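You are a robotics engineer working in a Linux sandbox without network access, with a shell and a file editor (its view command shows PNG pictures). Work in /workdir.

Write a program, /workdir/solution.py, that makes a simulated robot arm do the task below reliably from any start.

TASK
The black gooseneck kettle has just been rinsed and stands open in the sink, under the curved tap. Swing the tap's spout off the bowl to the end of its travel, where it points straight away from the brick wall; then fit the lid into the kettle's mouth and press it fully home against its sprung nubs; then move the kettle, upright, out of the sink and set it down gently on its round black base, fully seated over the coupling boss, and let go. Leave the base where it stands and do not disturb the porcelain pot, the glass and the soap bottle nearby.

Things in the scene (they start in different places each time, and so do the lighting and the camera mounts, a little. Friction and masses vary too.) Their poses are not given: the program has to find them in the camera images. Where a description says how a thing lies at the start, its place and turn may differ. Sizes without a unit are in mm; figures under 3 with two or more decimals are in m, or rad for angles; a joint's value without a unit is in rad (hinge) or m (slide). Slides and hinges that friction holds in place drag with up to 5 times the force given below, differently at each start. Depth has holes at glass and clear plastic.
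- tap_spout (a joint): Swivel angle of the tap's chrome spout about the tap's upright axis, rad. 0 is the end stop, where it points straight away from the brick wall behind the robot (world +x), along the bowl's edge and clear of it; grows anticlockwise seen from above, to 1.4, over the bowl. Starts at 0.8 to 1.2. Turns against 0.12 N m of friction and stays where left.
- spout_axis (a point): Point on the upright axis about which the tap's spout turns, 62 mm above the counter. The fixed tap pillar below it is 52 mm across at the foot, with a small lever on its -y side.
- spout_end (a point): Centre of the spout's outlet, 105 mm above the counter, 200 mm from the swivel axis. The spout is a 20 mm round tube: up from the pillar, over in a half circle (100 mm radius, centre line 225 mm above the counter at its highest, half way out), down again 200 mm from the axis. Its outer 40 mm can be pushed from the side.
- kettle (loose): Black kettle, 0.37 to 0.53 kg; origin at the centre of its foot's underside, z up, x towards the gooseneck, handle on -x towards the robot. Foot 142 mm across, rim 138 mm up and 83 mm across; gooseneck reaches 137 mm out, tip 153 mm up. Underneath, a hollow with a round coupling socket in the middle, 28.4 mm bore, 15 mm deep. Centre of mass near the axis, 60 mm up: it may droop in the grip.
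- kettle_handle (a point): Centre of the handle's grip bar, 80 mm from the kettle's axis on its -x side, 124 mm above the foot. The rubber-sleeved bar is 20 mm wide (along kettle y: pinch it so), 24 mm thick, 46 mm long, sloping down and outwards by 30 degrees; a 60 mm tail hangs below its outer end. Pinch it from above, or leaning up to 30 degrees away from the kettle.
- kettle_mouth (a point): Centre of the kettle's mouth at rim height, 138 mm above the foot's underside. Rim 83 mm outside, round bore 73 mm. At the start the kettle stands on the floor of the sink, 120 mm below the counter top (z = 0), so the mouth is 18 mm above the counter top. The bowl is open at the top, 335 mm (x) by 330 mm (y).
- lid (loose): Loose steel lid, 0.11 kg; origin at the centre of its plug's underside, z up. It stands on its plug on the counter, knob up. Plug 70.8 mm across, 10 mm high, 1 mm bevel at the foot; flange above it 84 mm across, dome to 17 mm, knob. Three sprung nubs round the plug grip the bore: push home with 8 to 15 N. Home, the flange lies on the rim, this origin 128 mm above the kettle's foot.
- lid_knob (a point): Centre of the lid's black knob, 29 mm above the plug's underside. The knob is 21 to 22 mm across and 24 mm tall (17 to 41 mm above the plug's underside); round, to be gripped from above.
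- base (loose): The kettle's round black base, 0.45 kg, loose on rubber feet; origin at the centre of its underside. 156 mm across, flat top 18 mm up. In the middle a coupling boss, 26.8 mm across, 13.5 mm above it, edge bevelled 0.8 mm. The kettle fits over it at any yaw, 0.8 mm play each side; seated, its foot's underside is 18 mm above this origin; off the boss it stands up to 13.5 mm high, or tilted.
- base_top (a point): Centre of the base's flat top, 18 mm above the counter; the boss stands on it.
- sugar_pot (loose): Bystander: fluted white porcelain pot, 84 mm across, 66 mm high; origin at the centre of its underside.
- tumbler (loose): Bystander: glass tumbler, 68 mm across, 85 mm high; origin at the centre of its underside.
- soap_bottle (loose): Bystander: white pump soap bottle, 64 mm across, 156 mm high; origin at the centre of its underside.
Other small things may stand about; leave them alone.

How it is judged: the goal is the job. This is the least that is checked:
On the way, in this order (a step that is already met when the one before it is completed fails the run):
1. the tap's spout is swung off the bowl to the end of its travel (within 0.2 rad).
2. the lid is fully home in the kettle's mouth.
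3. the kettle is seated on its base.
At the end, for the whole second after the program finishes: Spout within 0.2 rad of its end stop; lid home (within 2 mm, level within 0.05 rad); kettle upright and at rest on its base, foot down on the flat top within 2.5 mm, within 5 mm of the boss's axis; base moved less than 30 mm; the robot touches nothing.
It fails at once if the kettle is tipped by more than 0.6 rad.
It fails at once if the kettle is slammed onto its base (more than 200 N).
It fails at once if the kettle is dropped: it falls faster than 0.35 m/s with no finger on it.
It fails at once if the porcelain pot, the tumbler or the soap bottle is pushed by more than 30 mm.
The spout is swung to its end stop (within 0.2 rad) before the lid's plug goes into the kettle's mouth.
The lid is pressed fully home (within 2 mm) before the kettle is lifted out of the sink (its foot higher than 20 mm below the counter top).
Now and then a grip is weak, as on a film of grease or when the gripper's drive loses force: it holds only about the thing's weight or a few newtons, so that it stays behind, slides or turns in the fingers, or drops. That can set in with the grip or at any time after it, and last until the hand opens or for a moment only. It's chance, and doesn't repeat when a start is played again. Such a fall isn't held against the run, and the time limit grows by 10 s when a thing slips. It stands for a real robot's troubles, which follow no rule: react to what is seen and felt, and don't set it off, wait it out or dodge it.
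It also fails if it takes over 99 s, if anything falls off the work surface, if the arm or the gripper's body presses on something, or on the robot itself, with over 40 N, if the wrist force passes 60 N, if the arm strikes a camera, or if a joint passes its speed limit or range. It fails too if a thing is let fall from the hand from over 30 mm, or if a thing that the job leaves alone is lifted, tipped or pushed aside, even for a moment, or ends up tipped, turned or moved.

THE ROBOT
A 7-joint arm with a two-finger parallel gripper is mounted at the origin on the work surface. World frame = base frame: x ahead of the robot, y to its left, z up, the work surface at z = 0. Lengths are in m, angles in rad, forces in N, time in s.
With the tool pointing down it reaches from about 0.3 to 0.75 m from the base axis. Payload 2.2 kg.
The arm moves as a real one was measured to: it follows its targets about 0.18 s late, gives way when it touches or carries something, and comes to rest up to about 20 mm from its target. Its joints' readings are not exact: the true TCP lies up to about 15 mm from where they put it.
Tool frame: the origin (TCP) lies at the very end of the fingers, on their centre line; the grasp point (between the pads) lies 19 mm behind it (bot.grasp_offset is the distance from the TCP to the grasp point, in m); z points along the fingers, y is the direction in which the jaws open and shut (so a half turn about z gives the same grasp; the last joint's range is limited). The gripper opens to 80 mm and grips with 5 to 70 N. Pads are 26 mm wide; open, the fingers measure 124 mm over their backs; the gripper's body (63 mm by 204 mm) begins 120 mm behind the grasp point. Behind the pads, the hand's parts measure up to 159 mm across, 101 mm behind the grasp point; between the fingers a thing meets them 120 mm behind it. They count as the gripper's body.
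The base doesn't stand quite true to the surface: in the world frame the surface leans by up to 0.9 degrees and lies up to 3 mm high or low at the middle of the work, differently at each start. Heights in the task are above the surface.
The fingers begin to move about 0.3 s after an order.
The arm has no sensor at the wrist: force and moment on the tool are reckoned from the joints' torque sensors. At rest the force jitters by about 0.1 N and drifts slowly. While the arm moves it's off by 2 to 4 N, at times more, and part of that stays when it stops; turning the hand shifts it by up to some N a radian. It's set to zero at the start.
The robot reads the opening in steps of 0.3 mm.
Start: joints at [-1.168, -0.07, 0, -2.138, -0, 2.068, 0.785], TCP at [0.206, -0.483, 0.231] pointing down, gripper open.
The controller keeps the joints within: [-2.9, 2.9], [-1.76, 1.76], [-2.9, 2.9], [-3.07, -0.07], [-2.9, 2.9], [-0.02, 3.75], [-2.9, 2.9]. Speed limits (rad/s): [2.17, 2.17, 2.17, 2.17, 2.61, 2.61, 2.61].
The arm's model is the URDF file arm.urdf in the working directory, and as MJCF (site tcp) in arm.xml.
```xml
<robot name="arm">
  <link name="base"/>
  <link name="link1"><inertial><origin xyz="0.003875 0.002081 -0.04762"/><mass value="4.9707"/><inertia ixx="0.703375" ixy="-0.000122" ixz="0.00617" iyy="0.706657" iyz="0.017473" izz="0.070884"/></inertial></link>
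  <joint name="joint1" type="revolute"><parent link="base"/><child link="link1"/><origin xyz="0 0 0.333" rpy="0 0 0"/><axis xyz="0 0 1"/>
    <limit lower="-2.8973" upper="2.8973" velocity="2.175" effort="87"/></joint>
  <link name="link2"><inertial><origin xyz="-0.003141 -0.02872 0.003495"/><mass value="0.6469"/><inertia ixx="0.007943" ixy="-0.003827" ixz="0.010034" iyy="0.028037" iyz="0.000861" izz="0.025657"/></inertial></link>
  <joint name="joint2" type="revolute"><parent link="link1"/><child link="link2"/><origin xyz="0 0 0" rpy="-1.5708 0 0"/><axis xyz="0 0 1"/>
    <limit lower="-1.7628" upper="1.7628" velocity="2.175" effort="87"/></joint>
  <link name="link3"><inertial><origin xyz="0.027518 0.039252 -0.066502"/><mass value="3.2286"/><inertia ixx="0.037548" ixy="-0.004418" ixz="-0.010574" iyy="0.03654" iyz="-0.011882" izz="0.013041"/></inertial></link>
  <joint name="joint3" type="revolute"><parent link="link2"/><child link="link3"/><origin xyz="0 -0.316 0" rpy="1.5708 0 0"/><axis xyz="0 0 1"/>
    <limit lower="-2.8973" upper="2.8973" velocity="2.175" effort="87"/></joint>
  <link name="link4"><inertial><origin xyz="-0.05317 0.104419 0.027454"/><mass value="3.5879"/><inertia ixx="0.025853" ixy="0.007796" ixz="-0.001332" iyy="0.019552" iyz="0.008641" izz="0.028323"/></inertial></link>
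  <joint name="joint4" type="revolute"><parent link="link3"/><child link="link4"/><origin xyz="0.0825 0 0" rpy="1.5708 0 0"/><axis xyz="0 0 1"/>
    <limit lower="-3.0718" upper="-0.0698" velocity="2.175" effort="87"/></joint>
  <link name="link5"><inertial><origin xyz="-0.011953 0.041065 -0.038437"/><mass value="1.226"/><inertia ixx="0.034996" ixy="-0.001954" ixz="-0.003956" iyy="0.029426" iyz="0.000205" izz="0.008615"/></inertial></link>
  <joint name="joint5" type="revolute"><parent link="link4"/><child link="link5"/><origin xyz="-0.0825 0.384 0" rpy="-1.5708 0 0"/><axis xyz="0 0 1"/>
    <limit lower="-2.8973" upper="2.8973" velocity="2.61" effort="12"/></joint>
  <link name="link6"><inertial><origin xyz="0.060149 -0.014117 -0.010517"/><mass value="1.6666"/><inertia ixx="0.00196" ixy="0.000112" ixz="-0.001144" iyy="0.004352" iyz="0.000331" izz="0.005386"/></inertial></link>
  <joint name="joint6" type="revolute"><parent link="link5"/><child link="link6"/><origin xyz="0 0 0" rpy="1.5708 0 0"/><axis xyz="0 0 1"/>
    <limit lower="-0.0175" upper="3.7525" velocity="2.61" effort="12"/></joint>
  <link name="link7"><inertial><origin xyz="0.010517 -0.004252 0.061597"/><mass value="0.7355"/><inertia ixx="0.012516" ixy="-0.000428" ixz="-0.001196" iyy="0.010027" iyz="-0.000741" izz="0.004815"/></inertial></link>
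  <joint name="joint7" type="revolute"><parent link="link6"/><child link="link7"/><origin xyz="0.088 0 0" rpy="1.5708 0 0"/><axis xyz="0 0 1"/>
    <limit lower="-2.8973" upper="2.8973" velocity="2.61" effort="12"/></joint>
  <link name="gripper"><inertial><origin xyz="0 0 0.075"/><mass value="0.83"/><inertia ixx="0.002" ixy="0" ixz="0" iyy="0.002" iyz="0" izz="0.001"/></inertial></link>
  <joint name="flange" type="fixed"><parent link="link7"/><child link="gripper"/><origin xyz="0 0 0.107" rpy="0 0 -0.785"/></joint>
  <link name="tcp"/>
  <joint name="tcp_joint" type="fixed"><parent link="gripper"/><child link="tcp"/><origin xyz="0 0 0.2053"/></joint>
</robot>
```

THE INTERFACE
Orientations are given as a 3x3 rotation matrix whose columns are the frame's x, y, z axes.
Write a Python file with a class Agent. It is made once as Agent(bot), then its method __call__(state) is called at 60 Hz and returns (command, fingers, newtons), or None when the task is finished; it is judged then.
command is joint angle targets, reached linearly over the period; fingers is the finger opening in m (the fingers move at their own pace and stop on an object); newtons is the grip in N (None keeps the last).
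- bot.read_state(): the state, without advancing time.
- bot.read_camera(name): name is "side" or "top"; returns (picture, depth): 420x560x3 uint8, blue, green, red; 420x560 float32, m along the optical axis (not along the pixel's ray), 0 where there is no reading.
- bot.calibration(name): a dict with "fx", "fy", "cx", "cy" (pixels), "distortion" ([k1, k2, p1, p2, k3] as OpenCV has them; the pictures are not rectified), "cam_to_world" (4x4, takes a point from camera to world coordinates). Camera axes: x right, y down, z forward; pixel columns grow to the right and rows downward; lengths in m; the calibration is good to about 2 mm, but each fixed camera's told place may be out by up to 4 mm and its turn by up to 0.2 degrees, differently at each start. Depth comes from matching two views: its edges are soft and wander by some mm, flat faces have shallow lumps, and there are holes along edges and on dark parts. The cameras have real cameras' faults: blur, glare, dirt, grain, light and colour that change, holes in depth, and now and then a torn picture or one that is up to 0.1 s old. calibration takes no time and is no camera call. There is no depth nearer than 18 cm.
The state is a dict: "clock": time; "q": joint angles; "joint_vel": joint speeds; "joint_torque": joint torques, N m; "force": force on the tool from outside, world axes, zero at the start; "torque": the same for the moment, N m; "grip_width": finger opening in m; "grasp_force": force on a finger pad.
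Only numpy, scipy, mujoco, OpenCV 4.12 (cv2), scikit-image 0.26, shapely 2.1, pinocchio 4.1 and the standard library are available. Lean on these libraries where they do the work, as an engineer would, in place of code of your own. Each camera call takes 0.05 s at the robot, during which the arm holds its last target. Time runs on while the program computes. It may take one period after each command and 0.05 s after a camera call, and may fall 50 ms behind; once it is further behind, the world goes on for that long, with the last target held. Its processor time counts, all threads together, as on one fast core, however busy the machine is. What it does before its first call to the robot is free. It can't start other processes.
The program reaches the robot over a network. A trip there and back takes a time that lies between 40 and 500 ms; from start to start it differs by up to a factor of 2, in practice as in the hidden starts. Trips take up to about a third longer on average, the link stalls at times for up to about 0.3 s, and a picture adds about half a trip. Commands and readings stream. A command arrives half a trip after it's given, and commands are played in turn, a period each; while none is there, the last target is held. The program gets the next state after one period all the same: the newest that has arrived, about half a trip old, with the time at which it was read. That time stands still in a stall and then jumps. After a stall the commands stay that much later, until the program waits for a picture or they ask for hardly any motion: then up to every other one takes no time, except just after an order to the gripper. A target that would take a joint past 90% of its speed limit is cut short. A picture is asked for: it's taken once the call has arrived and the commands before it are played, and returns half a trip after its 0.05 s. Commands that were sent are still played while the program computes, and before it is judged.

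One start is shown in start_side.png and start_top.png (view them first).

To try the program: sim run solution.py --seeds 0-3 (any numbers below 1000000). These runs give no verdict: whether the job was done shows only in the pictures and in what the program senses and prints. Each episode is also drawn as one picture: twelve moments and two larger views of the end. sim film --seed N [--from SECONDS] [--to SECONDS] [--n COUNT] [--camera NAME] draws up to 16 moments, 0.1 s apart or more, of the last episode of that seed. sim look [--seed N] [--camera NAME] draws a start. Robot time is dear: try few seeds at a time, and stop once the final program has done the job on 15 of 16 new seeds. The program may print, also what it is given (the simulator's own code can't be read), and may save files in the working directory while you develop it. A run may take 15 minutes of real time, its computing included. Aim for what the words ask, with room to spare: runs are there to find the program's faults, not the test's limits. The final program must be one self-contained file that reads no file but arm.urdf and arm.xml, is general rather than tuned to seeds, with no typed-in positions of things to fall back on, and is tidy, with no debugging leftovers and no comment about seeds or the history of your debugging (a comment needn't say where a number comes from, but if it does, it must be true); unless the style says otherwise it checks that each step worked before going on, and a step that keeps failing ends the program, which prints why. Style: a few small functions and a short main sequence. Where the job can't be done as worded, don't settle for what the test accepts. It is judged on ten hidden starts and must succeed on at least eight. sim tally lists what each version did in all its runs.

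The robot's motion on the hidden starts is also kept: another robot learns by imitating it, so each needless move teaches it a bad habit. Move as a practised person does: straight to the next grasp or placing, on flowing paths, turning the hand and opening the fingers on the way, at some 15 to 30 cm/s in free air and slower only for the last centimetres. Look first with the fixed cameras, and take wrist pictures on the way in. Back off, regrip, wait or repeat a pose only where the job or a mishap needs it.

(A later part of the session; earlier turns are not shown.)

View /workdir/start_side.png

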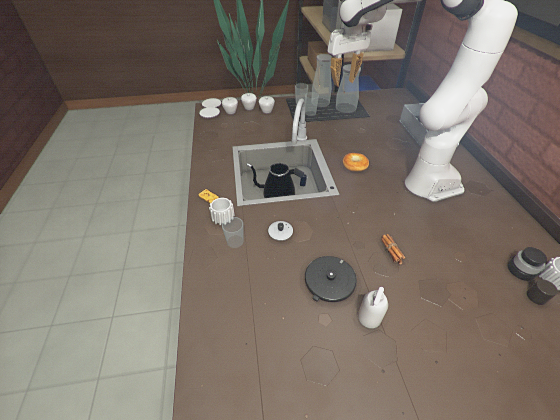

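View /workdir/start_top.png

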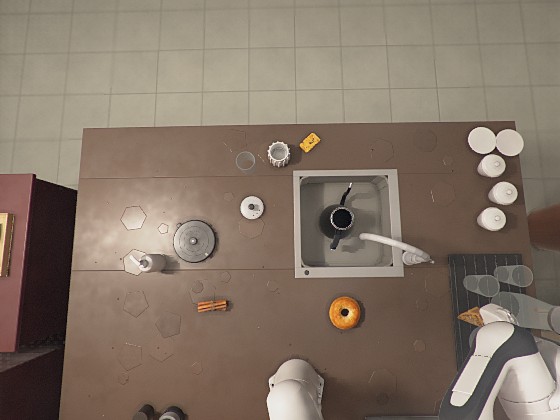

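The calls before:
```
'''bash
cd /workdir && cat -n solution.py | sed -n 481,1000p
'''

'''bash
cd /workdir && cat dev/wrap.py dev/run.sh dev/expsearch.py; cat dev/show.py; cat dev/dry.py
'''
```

```text
   481	    # Joints 3 and 5 are drawn to zero, and near the wrist's singularity it is the yaw that gives.
   482	    POSE_WEIGHTS = np.array([1e4, 1e4, 1e4, 100, 100, 1])
   483	    POSTURE_WEIGHTS = np.array([0, 0, 100, 0, 0.02, 0, 0])
   484	
   485	    def __init__(self, bot):
   486	        self.bot, self.state = bot, None
   487	        self.model = mujoco.MjModel.from_xml_path("arm.xml")
   488	        self.data = mujoco.MjData(self.model)
   489	        self.opening, self.grip = 0.08, 40.0
   490	        self.holding, self.squeeze, self.slipped = None, 0.0, False
   491	        self.wrench = np.zeros(6)  # what the tool is to exert
   492	        self.sliding, self.trim, self.lead = np.zeros((3, 7))
   493	
   494	    def start(self, levelling):
   495	        lean, drop = levelling[:3], levelling[3]
   496	        self.model.body_pos[1] = turn(lean) @ self.model.body_pos[1] - drop * UP
   497	        self.model.body_quat[1] = Rotation.from_rotvec(lean).as_quat(scalar_first=True)
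   498	        self.q, self.R = np.array(self.state["q"]), self.pose()[1]
   499	        self.recent = deque([self.q] * 30, 30)
   500	
   501	    def correct(self, error):
   502	        """Take in that the hand was seen this far from where the joints put it."""
   503	        self.model.body_pos[1] += error
   504	
   505	    def kinematics(self, q):
   506	        self.data.qpos[:] = q
   507	        mujoco.mj_kinematics(self.model, self.data)
   508	        mujoco.mj_comPos(self.model, self.data)
   509	        J = np.zeros((6, 7))
   510	        mujoco.mj_jacSite(self.model, self.data, J[:3], J[3:], 0)
   511	        return self.data.site_xpos[0].copy(), self.data.site_xmat[0].reshape(3, 3).copy(), J
   512	
   513	    def goal(self):
   514	        return self.kinematics(self.q)[0], self.R
   515	
   516	    def pose(self):
   517	        return self.kinematics(self.state["q"])[:2]
   518	
   519	    def solve(self, q, p, R, iterations=15):
   520	        for _ in range(iterations):
   521	            here, facing, J = self.kinematics(q)
   522	            miss, weighted = np.r_[p - here, rotvec(R @ facing.T)], J.T * self.POSE_WEIGHTS
   523	            change = np.linalg.solve(weighted @ J + np.diag(self.POSTURE_WEIGHTS + 0.01),
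   524	                                     weighted @ miss - self.POSTURE_WEIGHTS * q)
   525	            q = q + change / max(1, abs(change).max() / 0.3)
   526	        return q
   527	
   528	    def track_error(self):
   529	        """How far the joints are off the recent path, however late the commands arrive."""
   530	        errors = np.array(self.recent)[:-10] - self.state["q"]
   531	        return errors[(errors**2).sum(1).argmin()] * np.exp(-abs(self.state["joint_vel"]).max() / 0.4)
   532	
   533	    def step(self, q, feedback=0.0, pressing=False):
   534	        J, moved, self.q = self.kinematics(q)[2], q - self.q, q
   535	        self.recent.append(q)
   536	        error = feedback * self.track_error()
   537	        if pressing:  # falling short in height is then meant
   538	            error -= np.linalg.solve(J.T @ J + 1e-4 * np.eye(7), J[2]) * (J[2] @ error)
   539	        self.trim = np.clip(self.trim + 2 * DT * error, -0.04, 0.04)
   540	        wanted = moved + 2 * DT * error
   541	        self.sliding += (np.sign(wanted) - self.sliding) * np.minimum(abs(wanted) / 0.0007, 0.2)
   542	        stiffness = self.JOINT_STIFFNESS + (J.T * self.TOOL_STIFFNESS) @ J
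   543	        torque = self.FRICTION * self.sliding + self.SAG + J.T @ self.wrench
   544	        lead = np.linalg.solve(stiffness, torque) + self.trim + 0.6 * error + 0.09 * moved / DT
   545	        self.lead += np.clip(lead - self.lead, -0.006, 0.006)
   546	        yield self.q + self.lead, self.opening, self.grip
   547	        if self.holding:
   548	            self.feel_grip()
   549	
   550	    def feel_grip(self):
   551	        """A sudden fall of the pads' force, or fingers closing on nothing, tells of a slip."""
   552	        if self.state["grip_width"] < 0.008:
   553	            self.holding = None
   554	        self.slipped |= not self.holding or self.state["grasp_force"] < self.squeeze - 2
   555	        self.squeeze = self.state["grasp_force"]
   556	
   557	    def wait(self, seconds, until=lambda: False):
   558	        for _ in range(round(seconds / DT)):
   559	            if until():
   560	                return
   561	            yield from self.step(self.q)
   562	
   563	    def move(self, *legs, R=None, turning=slice(None), straight=False, blend=0.7, feedback=0.4):
   564	        """Follow (point, speed) legs with the corners rounded, turning to R on some of them."""
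   565	        (start, facing), self.R = self.goal(), self.R if R is None else R
   566	        lengths = np.linalg.norm(np.diff([start, *[point for point, _ in legs]], axis=0), axis=1) + 1e-6
   567	        shares, swing = np.zeros(len(legs)), rotvec(self.R @ facing.T)
   568	        shares[turning] = lengths[turning] / lengths[turning].sum()
   569	        knots, times = [self.q], [0.0]
   570	        for (end, speed), length, share in zip(legs, lengths, shares):
   571	            pieces = 1 + straight * int(length / 0.05)
   572	            for point in np.linspace(start, end, pieces + 1)[1:]:
   573	                facing = turn(swing * share / pieces) @ facing
   574	                knots.append(self.solve(knots[-1], point, facing, 5 if straight else 15))
   575	                times.append(times[-1] + max(length / pieces / speed, abs(knots[-1] - knots[-2]).max() / 1.2))
   576	            start = end
   577	        ticks, window = np.arange(-blend, times[-1] + blend, DT), np.sqrt(np.hanning(round(blend / DT)))
   578	        path = [np.convolve(np.interp(ticks, times, joint), window / window.sum(), "valid") for joint in zip(*knots)]
   579	        yield from self.follow(np.transpose(path), feedback)
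   580	
   581	    def follow(self, path, feedback):
   582	        """Play a joint path, braking along it if the grip slips."""
   583	        at, rate = 0.0, 1.0
   584	        while at < len(path) - 1 and rate > 0:
   585	            whole = int(at)
   586	            yield from self.step(path[whole] + (at - whole) * (path[whole + 1] - path[whole]), feedback)
   587	            rate -= self.slipped * DT / 0.2
   588	            at += rate
   589	        if self.slipped:
   590	            self.R = self.kinematics(self.q)[1]
   591	            raise Slip
   592	
   593	    def exert(self, wrench, seconds):
   594	        for self.wrench in np.linspace(self.wrench, wrench, round(seconds / DT)):
   595	            yield from self.step(self.q)
   596	
   597	    def grasp(self, piece):
   598	        self.opening, self.grip = 0.0, piece.grip
   599	        yield from self.wait(1.5, until=self.grips_firmly)
   600	        require(self.grips_firmly() and 0.010 < self.state["grip_width"] < 0.026, f"no grip on the {piece.name}")
   601	        self.holding, self.squeeze = piece, 0.0
   602	
   603	    def grips_firmly(self):
   604	        return self.state["grasp_force"] > 0.85 * self.grip
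   605	
   606	    def release(self):
   607	        self.opening, self.holding, self.slipped = AJAR, None, False
   608	        yield from self.exert(np.zeros(6), 0.3)
   609	        yield from self.wait(1.5, until=lambda: self.state["grip_width"] > 0.03)
   610	
   611	    def lean_on(self, point, feedback=1.0):
   612	        yield from self.step(self.solve(self.q, point, self.R, 1), feedback, pressing=True)
   613	
   614	    def sink(self, start, floor):
   615	        """Go slowly straight down; returns whether the tool got below `floor` without being stopped."""
   616	        point, free_at = start, self.state["clock"]
   617	        while (reached := self.pose()[0][2]) > floor and self.state["clock"] < free_at + 0.15:
   618	            if reached < point[2] + GIVE:
   619	                point, free_at = point - 0.018 * DT * UP, self.state["clock"]
   620	            yield from self.lean_on(point)
   621	        return reached <= floor
   622	
   623	    def press(self, height, newtons):
   624	        """Where the tool is, stop carrying the load and press down at a height."""
   625	        count = round((0.3 + 0.012 * newtons) / DT)
   626	        points = np.linspace(self.goal()[0], np.r_[self.pose()[0][:2], height], count)
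   627	        for point, self.wrench in zip(points, np.linspace(self.wrench, np.r_[-newtons * UP, 0, 0, 0], count)):
   628	            yield from self.lean_on(point, feedback=0.0)
   629	
   630	    def feel_round(self):
   631	        """Circle on what stopped the tool, easing off by turns so that friction cannot hold it back;
   632	        returns whether it dropped in."""
   633	        centre, rest = self.goal()[0], self.pose()[0][2]
   634	        for t in np.arange(0, 5, DT):
   635	            if self.slipped or self.pose()[0][2] < rest - 0.0025:
   636	                print('searched', t)
   637	                return not self.slipped
   638	            aside = min(0.008 * t, 0.0021 + 0.0004 * t) * heading(2 * np.pi * t / 2.3)
   639	            yield from self.lean_on(centre + aside + 0.85 * GIVE * np.sin(np.pi * t / 0.5) ** 2 * UP)
   640	        print('searched 5')
   641	        return False
   642	
   643	
   644	# ---------------------------------------------------------------- choosing grips
   645	
   646	def roomiest(poses, obstacles):
   647	    """The first of the tool poses that leaves the hand room and does not fold the arm up."""
   648	    def room(pose):
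   649	        p, R = pose
   650	        return min(hand_clearance(p, R, obstacles), np.linalg.norm((p - 0.36 * R[:, 2])[:2]) - 0.27, 0.04)
   651	
   652	    return max(poses, key=room)
   653	
   654	
   655	def bearing(point):
   656	    return np.arctan2(point[1], point[0])
   657	
   658	
   659	def knob_grip(scene):
   660	    """In the arm's own plane, leaning back as far as there is room."""
   661	    knob = scene.lid[0] + KNOB * scene.lid[1][:, 2]
   662	    return roomiest([(knob + 0.009 * lean * heading(bearing(knob)) - 0.004 * UP, hand(bearing(knob), lean))
   663	                     for lean in np.linspace(LID_LEAN, 0, 10)], scene.bystanders)
   664	
   665	
   666	def handle_grip(arm, scene):
   667	    """Leaning back as far as the tap allows, also while the kettle is lifted."""
   668	    foot, standing = scene.kettle
   669	    tap = np.vstack([scene.tap + SPOUT - rise * UP for rise in np.arange(0, 0.2, 0.02)])
   670	    turns = [standing @ hand(0, lean) for lean in np.linspace(HANDLE_LEAN, 0, 6)]
   671	    return roomiest([(foot + standing @ HANDLE + arm.bot.grasp_offset * R[:, 2], R) for R in turns],
   672	                    np.vstack([tap, scene.bystanders]))
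   673	
   674	
   675	def parking(scene, grip):
   676	    """The tool orientation that stands the kettle on its base, with the gooseneck clear of the bystanders."""
   677	    def neck_room(yaw):
   678	        neck = scene.seat + np.outer([0.08, 0.11, 0.137], heading(yaw))
   679	        return min(np.linalg.norm((scene.bystanders[:, None] - neck)[..., :2], axis=2).min(initial=1.0), 0.035)
   680	
   681	    yaws = sorted(np.arange(-0.7, 1.6, 0.05), key=lambda yaw: abs(yaw - bearing(scene.seat) / 2))
   682	    rooms = [neck_room(yaw) for yaw in yaws]
   683	    return roomiest([compose((scene.seat, turn(yaw * UP)), grip)
   684	                     for yaw, room in zip(yaws, rooms) if room == max(rooms)], scene.bystanders)[1]
   685	
   686	
   687	def backed(pose, distance):
   688	    return pose[0] - distance * pose[1][:, 2]
   689	
   690	
   691	# ---------------------------------------------------------------- shared moves
   692	
   693	def look(arm, scene, point):
   694	    yield from arm.wait(0.1)
   695	    yield from arm.wait(1.0, until=lambda: abs(arm.state["joint_vel"]).max() < 0.03)
   696	    scene.look(point)
   697	    arm.state = arm.bot.read_state()
   698	
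   699	
   700	def pick(arm, scene, piece, pose):
   701	    """Find the fingers in the latest pictures, then go in and grasp."""
   702	    p, R = arm.pose()
   703	    arm.correct(scene.measure(fingers(arm.state["grip_width"]), "hand", (p, R, 0.008, 0))[0] - p)
   704	    legs, above = [(backed(pose, 0.025), 0.1), (pose[0], SLOW)], backed(pose, 0.05)
   705	    if np.linalg.norm(level(above - p)) > 0.03:
   706	        height = max(p[2], above[2], 0.08)
   707	        legs = [(np.r_[p[:2], height], 0.15), (np.r_[above[:2], height], CARRY), (above, 0.15), *legs]
   708	    yield from arm.move(*legs, R=pose[1], turning=slice(max(len(legs) - 2, 1)), blend=0.5, feedback=1.0)
   709	    yield from arm.grasp(piece)
   710	
   711	
   712	def held_pose(tool, grip):
   713	    """Where the piece is; `grip` is the tool's pose in the piece's frame."""
   714	    return compose(tool, invert(grip))
   715	
   716	
   717	def carry(arm, scene, grip, target, R):
   718	    """Up, over whatever is in the way, and down to just short of the target."""
   719	    piece, start, origin = arm.holding, arm.goal()[0], held_pose(arm.goal(), grip)[0]
   720	    way, seat = level(target - origin), target + R @ grip[1].T @ grip[0]
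   721	    gaps = np.linalg.norm(level(scene.bystanders[:, None] - origin - np.outer(np.linspace(0, 1, 20), way)), axis=2)
   722	    passed = scene.bystanders[(gaps.min(1) < piece.radius + 0.035) & (gaps.argmin(1) % 19 > 0)]
   723	    ahead = way / max(np.linalg.norm(way), 0.15)
   724	    hover = seat + (piece.depth + 0.02) * UP - 0.025 * ahead * (len(passed) == 0)
   725	    cruise = max(start[2], hover[2] + 0.02 * np.linalg.norm(ahead),
   726	                 seat[2] - target[2] + passed[:, 2].max(initial=-1) + 0.03)
   727	    yield from arm.exert(piece.weight * np.r_[UP, np.cross(origin - start, UP)], 0.1)
   728	    yield from arm.move((np.r_[start[:2], min(start[2] + 0.012, cruise)], SLOW), (np.r_[start[:2], cruise], 0.18),
   729	                        (np.r_[(hover + 1.6 * (hover - seat))[:2], cruise], CARRY), (hover, 0.12),
   730	                        R=R, turning=slice(2, 4), straight=piece is KETTLE_PIECE)
   731	
   732	
   733	def regard(arm, scene, grip):
   734	    """See how the piece lies in the hand; returns the grip as it is now."""
   735	    piece, arm.slipped = arm.holding, False
   736	    yield from look(arm, scene, arm.goal()[0])
   737	    measure = scene.measure_kettle if piece is KETTLE_PIECE else scene.measure_lid
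   738	    was = held_pose(arm.pose(), grip)
   739	    now = measure(*was)
   740	    print('held err', 1e3 * (now[0] - was[0]), rotvec(now[1] @ was[1].T))
   741	    return compose(invert(now), arm.pose())
   742	
   743	
   744	def hook_in(arm, grip, target, upright):
   745	    """Tip the piece and dip its far edge into the seat, then slide it against that side and level it."""
   746	    piece, far = arm.holding, heading(bearing(target))
   747	    mouth, tipped = target + piece.depth * UP, turn(piece.tip * np.cross(UP, far)) @ upright
   748	    dip, R = compose((mouth - 0.002 * far, tipped), grip)
   749	    yield from arm.move((dip + 0.011 * UP, SLOW), (dip - 0.002 * UP, 0.025),
   750	                        R=R, turning=slice(1), blend=0.5, feedback=1.0)
   751	    inside, R = compose((mouth + 0.0015 * far - 0.005 * UP, upright), grip)
   752	    yield from arm.move((dip + 0.0035 * far - 0.003 * UP, 0.02), (inside, 0.03 if piece is KETTLE_PIECE else 0.008),
   753	                        R=R, turning=slice(1, 2), blend=0.3, feedback=0)
   754	
   755	
   756	def insert(arm, grip, target, slack):
   757	    """Right the piece, lower it into its seat and press it home; returns whether it is home."""
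   758	    piece, upright = arm.holding, righted(held_pose(arm.pose(), grip)[1])
   759	    seat = compose((target, upright), grip)[0]
   760	    floor, carried = seat[2] + slack, arm.state["force"][2]
   761	    yield from hook_in(arm, grip, target, upright)
   762	    if not (yield from arm.sink(arm.goal()[0], floor)) and (yield from arm.feel_round()):
   763	        yield from arm.sink(arm.pose()[0] - GIVE / 2 * UP, floor)
   764	    if arm.slipped and arm.pose()[0][2] > floor:
   765	        raise Slip
   766	    yield from arm.press(seat[2] - 0.001, piece.press)
   767	
   768	    def home():
   769	        return arm.pose()[0][2] < seat[2] + 0.004 and arm.state["force"][2] > carried + 0.75 * piece.press
   770	
   771	    yield from arm.wait(0.2)
   772	    yield from arm.wait(0.6, until=home)
   773	    print('pressed', 1e3 * (arm.pose()[0] - seat), arm.state["force"][2] - carried)
   774	    return home()
   775	
   776	
   777	def put_down(arm, grip, places):
   778	    """Stand the piece on the nearer place: its lowest edge first, then upright in a loosened grip."""
   779	    piece, arm.holding, arm.slipped = arm.holding, None, False
   780	    p = arm.goal()[0]
   781	    origin, tilted = held_pose(arm.goal(), grip)
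   782	    place = min(places, key=lambda place: np.linalg.norm(place - origin))
   783	    righting = righted(tilted) @ tilted.T
   784	    edge = piece.radius * heading(bearing(tilted[:, 2]))
   785	    standing = place + righting @ (p - origin)
   786	    touching = place + edge + p - (origin + righting.T @ edge)
   787	    far = np.linalg.norm(level(standing - p)) > 0.1
   788	    height = max(p[2], touching[2] + far * (max(-place[2], 0) + 0.03))
   789	    yield from arm.move((np.r_[p[:2], height], 0.15), (np.r_[touching[:2], height], CARRY),
   790	                        (np.r_[touching[:2], min(height, touching[2] + 0.02)], 0.15), (touching, SLOW),
   791	                        straight=True, blend=0.4)
   792	    if np.linalg.norm(standing - touching) > 0.005:
   793	        arm.grip = 12
   794	        yield from arm.move((standing, 0.08), blend=0.4)
   795	
   796	
   797	def transfer(arm, scene, start, target, facing):
   798	    """Take the held piece from its start pose into its seat and let go; facing(grip) turns the hand."""
   799	    piece, grip = arm.holding, compose(invert(start), arm.pose())
   800	    try:
   801	        for attempt in range(ATTEMPTS):
   802	            try:
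   803	                yield from carry(arm, scene, grip, target, facing(grip))
   804	                grip = yield from regard(arm, scene, grip)
   805	                require_sound(arm, grip)
   806	                if (yield from insert(arm, grip, target, piece.slack * 0.88**attempt)):
   807	                    return (yield from arm.release())
   808	            except Slip:
   809	                print('slip')
   810	                require(arm.holding, f"the {piece.name} slipped out of the fingers")
   811	                require(np.linalg.norm(held_pose(arm.goal(), grip)[0] - start[0]) > 0.05, "the grip gave way")
   812	                grip = yield from regard(arm, scene, grip)
   813	                require_sound(arm, grip)
   814	        raise Setback(f"the {piece.name} would not go in")
   815	    except Setback:
   816	        if arm.holding:
   817	            yield from put_down(arm, grip, (start[0], target))
   818	        raise
   819	
   820	
   821	def require_sound(arm, grip):
   822	    require(arm.holding, "the piece slipped out of the fingers")
   823	    require(arm.grips_firmly(), "the grip is weak")
   824	    require(held_pose(arm.pose(), grip)[1][2, 2] > np.cos(arm.holding.tilt), "the piece has turned in the fingers")
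   825	
   826	
   827	def stand_back(arm, scene, attempt):
   828	    """After a setback: let go, and uncover the place for the cameras."""
   829	    yield from arm.release()
   830	    p = arm.goal()[0]
   831	    yield from arm.move((backed(arm.goal(), 0.04) + 0.025 * (attempt - 1) * UP, 0.12), blend=0.5)
   832	    yield from look(arm, scene, p)
   833	
   834	
   835	# ---------------------------------------------------------------- the job
   836	
   837	def swing_spout(arm, scene, attempt):
   838	    """Push the spout round to its stop, go on to the lid, and check the spout from there."""
   839	    def on_arc(angle, height=0.135):
   840	        return scene.tap + 0.19 * heading(angle) + height * UP
   841	
   842	    arm.opening = 0.0
   843	    approach = [(on_arc(scene.spout + 0.75, 0.18), FAST), (on_arc(scene.spout + 0.3), 0.2)]
   844	    sweep = [(on_arc(angle), 0.15) for angle in np.linspace(scene.spout + 0.15, 0.25, 6)]
   845	    yield from arm.move(*approach, *sweep, (on_arc(0.03), SLOW),
   846	                        R=hand(0.4), turning=slice(2), straight=True, blend=0.6, feedback=0)
   847	    arm.opening, grip = AJAR, knob_grip(scene)
   848	    above = backed(grip, 0.045)
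   849	    yield from arm.move((on_arc(0.35, 0.14), 0.2), (turn(-0.1 * UP) @ above + 0.04 * UP, FAST), (above, 0.15),
   850	                        R=grip[1], turning=slice(1, 3))
   851	    yield from look(arm, scene, scene.lid[0])
   852	    scene.spout = spout_angle(scene.cameras, scene.tap)
   853	    print('spout', scene.spout)
   854	    require(scene.spout < 0.1, "the spout is not at its end stop")
   855	
   856	
   857	def fit_lid(arm, scene, attempt):
   858	    """Carry the lid over and press it home, go on to the handle, and check the lid from there."""
   859	    if attempt:
   860	        yield from stand_back(arm, scene, attempt)
   861	        scene.find_loose_lid()
   862	    home = scene.kettle[0] + LID_HOME * UP
   863	    yield from pick(arm, scene, LID_PIECE, knob_grip(scene))
   864	    yield from transfer(arm, scene, scene.lid, home, lambda grip: hand(bearing(home), LID_LEAN))
   865	    handle = handle_grip(arm, scene)
   866	    yield from arm.move((backed(arm.goal(), 0.035), 0.1), (backed(handle, 0.055), 0.12),
   867	                        R=handle[1], turning=slice(1, 2))
   868	    yield from look(arm, scene, home)
   869	    lid, tilted = scene.measure_lid(home, UPRIGHT)
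   870	    print('lid home', 1e3 * (lid - home), tilted[:, 2])
   871	    require(lid[2] < home[2] + 0.0035 and tilted[2, 2] > np.cos(0.05), "the lid is not home")
   872	    scene.kettle = np.r_[lid[:2], SINK_FLOOR], scene.kettle[1]
   873	
   874	
   875	def seat_kettle(arm, scene, attempt):
   876	    """Carry the kettle to its base, seat it, draw back, and check it."""
   877	    if attempt:
   878	        yield from stand_back(arm, scene, attempt)
   879	        if scene.kettle_is_seated():
   880	            return
   881	        scene.find_closed_kettle()
   882	    yield from pick(arm, scene, KETTLE_PIECE, handle_grip(arm, scene))
   883	    yield from transfer(arm, scene, scene.kettle, scene.seat, lambda grip: parking(scene, grip))
   884	    yield from arm.move((backed(arm.goal(), 0.04), 0.1), (backed(arm.goal(), 0.045) + 0.03 * UP, 0.15))
   885	    yield from look(arm, scene, scene.seat)
   886	    require(scene.kettle_is_seated(), "the kettle is not seated")
   887	
   888	
   889	def persist(step, arm, scene):
   890	    for attempt in range(ATTEMPTS):
   891	        try:
   892	            return (yield from step(arm, scene, attempt))
   893	        except Setback as why:
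   894	            print(f"{step.__name__}: {why}")
   895	    raise Setback(f"{step.__name__} failed {ATTEMPTS} times")
   896	
   897	
   898	def job(arm, scene):
   899	    scene.survey()
   900	    arm.start(scene.levelling)
   901	    for step in (swing_spout, fit_lid, seat_kettle):
   902	        yield from persist(step, arm, scene)
   903	    print("Done: spout at its stop, lid home, kettle seated.")
   904	
   905	
   906	class Agent:
   907	    def __init__(self, bot):
   908	        self.arm = Arm(bot)
   909	        self.commands = job(self.arm, Scene(bot))
   910	
   911	    def __call__(self, state):
   912	        self.arm.state = state
   913	        try:
   914	            return next(self.commands, None)
   915	        except Setback as why:
   916	            print(f"Stopped: {why}.")
   917	            return None
```

```text

# ======== development logging
import pickle as _pk, time as _tm, os as _os, traceback as _tb
np.set_printoptions(precision=3,suppress=True,linewidth=160)
_Agent=Agent; _fits=[]; _fo=fit_outline; _lines=[]; _print=print; _now=[0]
def print(*a):
    s=f'[{_now[0]:.1f}] '+' '.join(str(np.round(x,3)) if isinstance(x,(float,np.ndarray)) else str(x) for x in a); _lines.append(s); _print(s)
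class _Rec:
    def __init__(s,bot): s.bot=bot; s.pics=[]; s.grasp_offset=bot.grasp_offset
    def calibration(s,n): return s.bot.calibration(n)
    def read_state(s): return s.bot.read_state()
    def read_camera(s,n):
        r=s.bot.read_camera(n); s.pics.append((n,s.bot.read_state(),r)); return r
class Agent(_Agent):
    def __init__(s,bot):
        global fit_outline
        s.rec=_Rec(bot); s.log=[]
        def fo(cameras,shapes,p,R,shift,tilt=(0,0,0)):
            f=_fo(cameras,shapes,p,R,shift,tilt)
            _fits.append(dict(n=len(s.rec.pics),t=_now[0],cams=[(c.name,c.R,c.origin) for c in cameras],shapes=[tuple(x) for x in shapes],p=p,R=R,shift=shift,tilt=tilt,fit=tuple(f))); return f
        fit_outline=fo
        super().__init__(s.rec)
    def __call__(s,st):
        _now[0]=st['clock']
        try: r=super().__call__(st)
        except Exception: _tb.print_exc(); print(_tb.format_exc()); r=None
        if r is None or st['clock']>97:
            name=f'{_tm.time():.0f}_{_os.getpid()}'; _print('log',name)
            _pk.dump(dict(log=s.log,pics=s.rec.pics,fits=_fits,lines=_lines,cal={n:s.rec.calibration(n) for n in('top','side')}),open(f'dev/data/r_{name}.pkl','wb')); return None
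        s.log.append((st,s.arm.q,r,s.arm.model.body_pos[1].copy(),s.arm.model.body_quat[1].copy()))
        return r
#!/bin/bash
cd /workdir; cat solution.py dev/wrap.py > dev/logged.py; sim run dev/logged.py --seeds $1 | tee -a dev/runs.txt

# ---- entry experiment: deliberate aiming errors
_insert=insert
def insert(arm, grip, target, slack):
    piece=arm.holding; up=righted(held_pose(arm.pose(),grip)[1]); seat,R=compose((target,up),grip)
    for k in range(8):
        off=0.002*heading(k*np.pi*3/4)
        yield from hook_in(arm,grip,target+off,up)
        ok=yield from arm.sink(arm.goal()[0],seat[2]+piece.depth-0.004)
        print('   ',piece.name,'off',1e3*off[:2],ok,np.round(1e3*(arm.pose()[0]-seat),1))
        yield from arm.move((seat+(piece.depth+0.015)*UP,SLOW),blend=0.4)
    return (yield from _insert(arm,grip,target,slack))
from common import *
import sys,copy; sys.path.insert(0,'.')
from solution import *
def get(name): return pickle.load(open(glob.glob(f'/workdir/dev/data/r_*{name}.pkl')[0],'rb'))
class One:
    def __init__(s,d): s.d=d
    def calibration(s,n): return s.d['cal'][n]
    def read_camera(s,n): return [p[2] for p in s.d['pics'][:s.n] if p[0]==n][-1]
def cams_for(d,f):
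    if 'cams' not in d: d['bot']=One(d); d['cams']={n:Camera(d['bot'],n) for n in('top','side')}
    d['bot'].n=f['n']; out=[]
    for n,R,o in f['cams']:
        c=d['cams'][n]; c.R,c.origin=R,o; c.frames=1; c.shoot(); c.pic=d['bot'].read_camera(n)[0]; out.append(c)
    return out
def tile(c,shapes,p,R,size=300,half=None,text=''):
    pts=np.vstack([silhouette(c,x@R.T+p)[0] for s in shapes for x in s[0]]); uv=c.project(pts); mid=np.int32((uv.min(0)+uv.max(0))/2); h=half or int(np.ptp(uv,axis=0).max()/2+8)
    x,y=np.maximum(mid-h,0); k=size/(2*h); a=cv2.resize(np.uint8(255*(c.pic[y:y+2*h,x:x+2*h]/255)**.7),(size,size),interpolation=cv2.INTER_CUBIC)
    for v,s in zip(uv,c.sees(pts)): cv2.circle(a,tuple(np.int32((v-[x,y]+.5)*k)),1,(0,255,0) if s else (0,0,255),-1)
    cv2.putText(a,text,(3,14),0,.45,(0,255,255)); return a
def sheet(ts,n=6,path='/tmp/b.png'):
    ts=ts+[np.zeros_like(ts[0])]*(-len(ts)%n); cv2.imwrite(path,np.vstack([np.hstack(ts[i:i+n]) for i in range(0,len(ts),n)]))
def traces(d):
    A=Arm(None); L=d['log']; t=np.array([l[0]['clock'] for l in L]); P=[];G=[];RR=[]
    for l in L:
        A.model.body_pos[1]=l[3]; A.model.body_quat[1]=l[4]; p,R,_=A.kinematics(l[0]['q']); g,Rg,_=A.kinematics(l[1]); P.append(p); G.append(g); RR.append(rotvec(R@Rg.T))
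    return t,np.array(P),np.array(G),np.array(RR),np.array([l[0]['force'] for l in L]),np.array([l[0]['torque'] for l in L]),np.array([[l[0]['grip_width']*1e3,l[0]['grasp_force']] for l in L])
if __name__=='__main__':
    d=get(sys.argv[1]); ts=[]
    for f in d['fits']:
        if f['t']>0.5:
            print(round(f['t'],1),[s[1] for s in f['shapes']],1e3*(f['fit'][0]-f['p']),round(f['fit'][2],2))
            ts+=[tile(c,f['shapes'],*f['fit'][:2],text=f"{f['t']:.1f} m={f['fit'][2]:.2f}") for c in cams_for(d,f)]
    sheet(ts)
    t,P,G,RR,F,M,W=traces(d); a,b=(float(x) for x in sys.argv[2:4]) if len(sys.argv)>2 else (0,99); m=(t>a)&(t<b); t,P,G,RR,F,M,W=[x[m] for x in (t,P,G,RR,F,M,W)]
    if len(sys.argv)>2: S=[(f'{"xyz"[k]} actual(red) goal(green)',t,[1e3*P[:,k],1e3*G[:,k]]) for k in range(3)]
    else: S=[('speed',t,[np.linalg.norm(np.gradient(G,axis=0),axis=1)*60]),('z',t,[P[:,2],G[:,2]])]
    plot(S+[('err mm',t,np.clip(1e3*(P-G),-10,10).T),('rot err',t,np.clip(RR,-.03,.03).T),('F',t,F.T),('M',t,M.T),('width,grip',t,W.T)],'/tmp/a.png')
import os; os.environ['OMP_NUM_THREADS']=os.environ['OPENBLAS_NUM_THREADS']='1'
from common import *
import sys; sys.path.insert(0,'.')
import solution as S; from solution import *
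S.print=lambda *a:None; S.spout_angle=lambda *a:0.0
_i=S.insert
def ins(*a):
    yield from _i(*a)
    return True
S.insert=ins
class Sc:
    cameras=None
    def __init__(s,r): s.r=r
    def survey(s):
        r=s.r; s.levelling=np.r_[r.uniform(-.012,.012,2),0,0]; b=np.array([r.uniform(.535,.57),r.uniform(-.215,-.16),0]); s.tap=b+[-.134,-.227,0]; s.spout=r.uniform(.8,1.2); s.bystanders=np.zeros((0,3))
        s.lid=np.array([r.uniform(.37,.63),r.uniform(0,.25),0]),UPRIGHT; s.seat=np.array([r.uniform(.38,.63),r.uniform(.2,.4),.018]); s.kettle=b+[r.uniform(-.025,.035),r.uniform(-.06,.035),-.12],turn(r.uniform(-.45,.45)*UP)
    def look(s,p): pass
    def measure(s,sh,n,g): return g[:2]
    def kettle_is_seated(s): return True
    def measure_lid(s,p,R): return p,R
    measure_kettle=measure_lid
class B:
    grasp_offset=.0189
    def read_state(s): return s.st
def run(seed):
    b=B(); a=Arm(b); sc=Sc(np.random.default_rng(seed)); b.st=a.state=dict(q=np.array([-1.168,-.07,0,-2.138,0,2.068,.785]),joint_vel=np.zeros(7),grip_width=.08,grasp_force=0,force=np.zeros(3),torque=np.zeros(3),clock=0); Q=[]; cl=[]
    for c in job(a,sc):
        b.st=a.state={**a.state,'q':a.q,'grip_width':max(c[1],.0175),'grasp_force':c[2]*(c[1]==0)}; Q.append(a.q)
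        if len(Q)>400 and len(Q)%5==0: cl.append(hand_clearance(*a.goal(),sc.tap+SPOUT))
    Q=np.array(Q); V=abs(np.diff(Q,axis=0))
    return V.max(0)*60,V.sum(0),Q.min(0),Q.max(0),len(Q)/60,min(cl)
if __name__=='__main__':
  from multiprocessing import Pool
  for v in eval(sys.argv[1]):
    if v: S.TIDY=v[0]; Arm.POSTURE=np.array([0,0,v[1],0,1.,0,0])
    r=Pool(4).map(run,range(60)); c=[np.array(x) for x in zip(*r)]
    print(v,'\nvmax',c[0].max(0).round(2),'vmean',c[0].mean(0).round(2),'\ntravel',c[1].mean(0).round(2),c[1].sum(1).mean(),'\nmin',c[2].min(0).round(2),'max',c[3].max(0).round(2),'T',c[4].mean(),'tap clear',np.sort(c[5])[:4])
```

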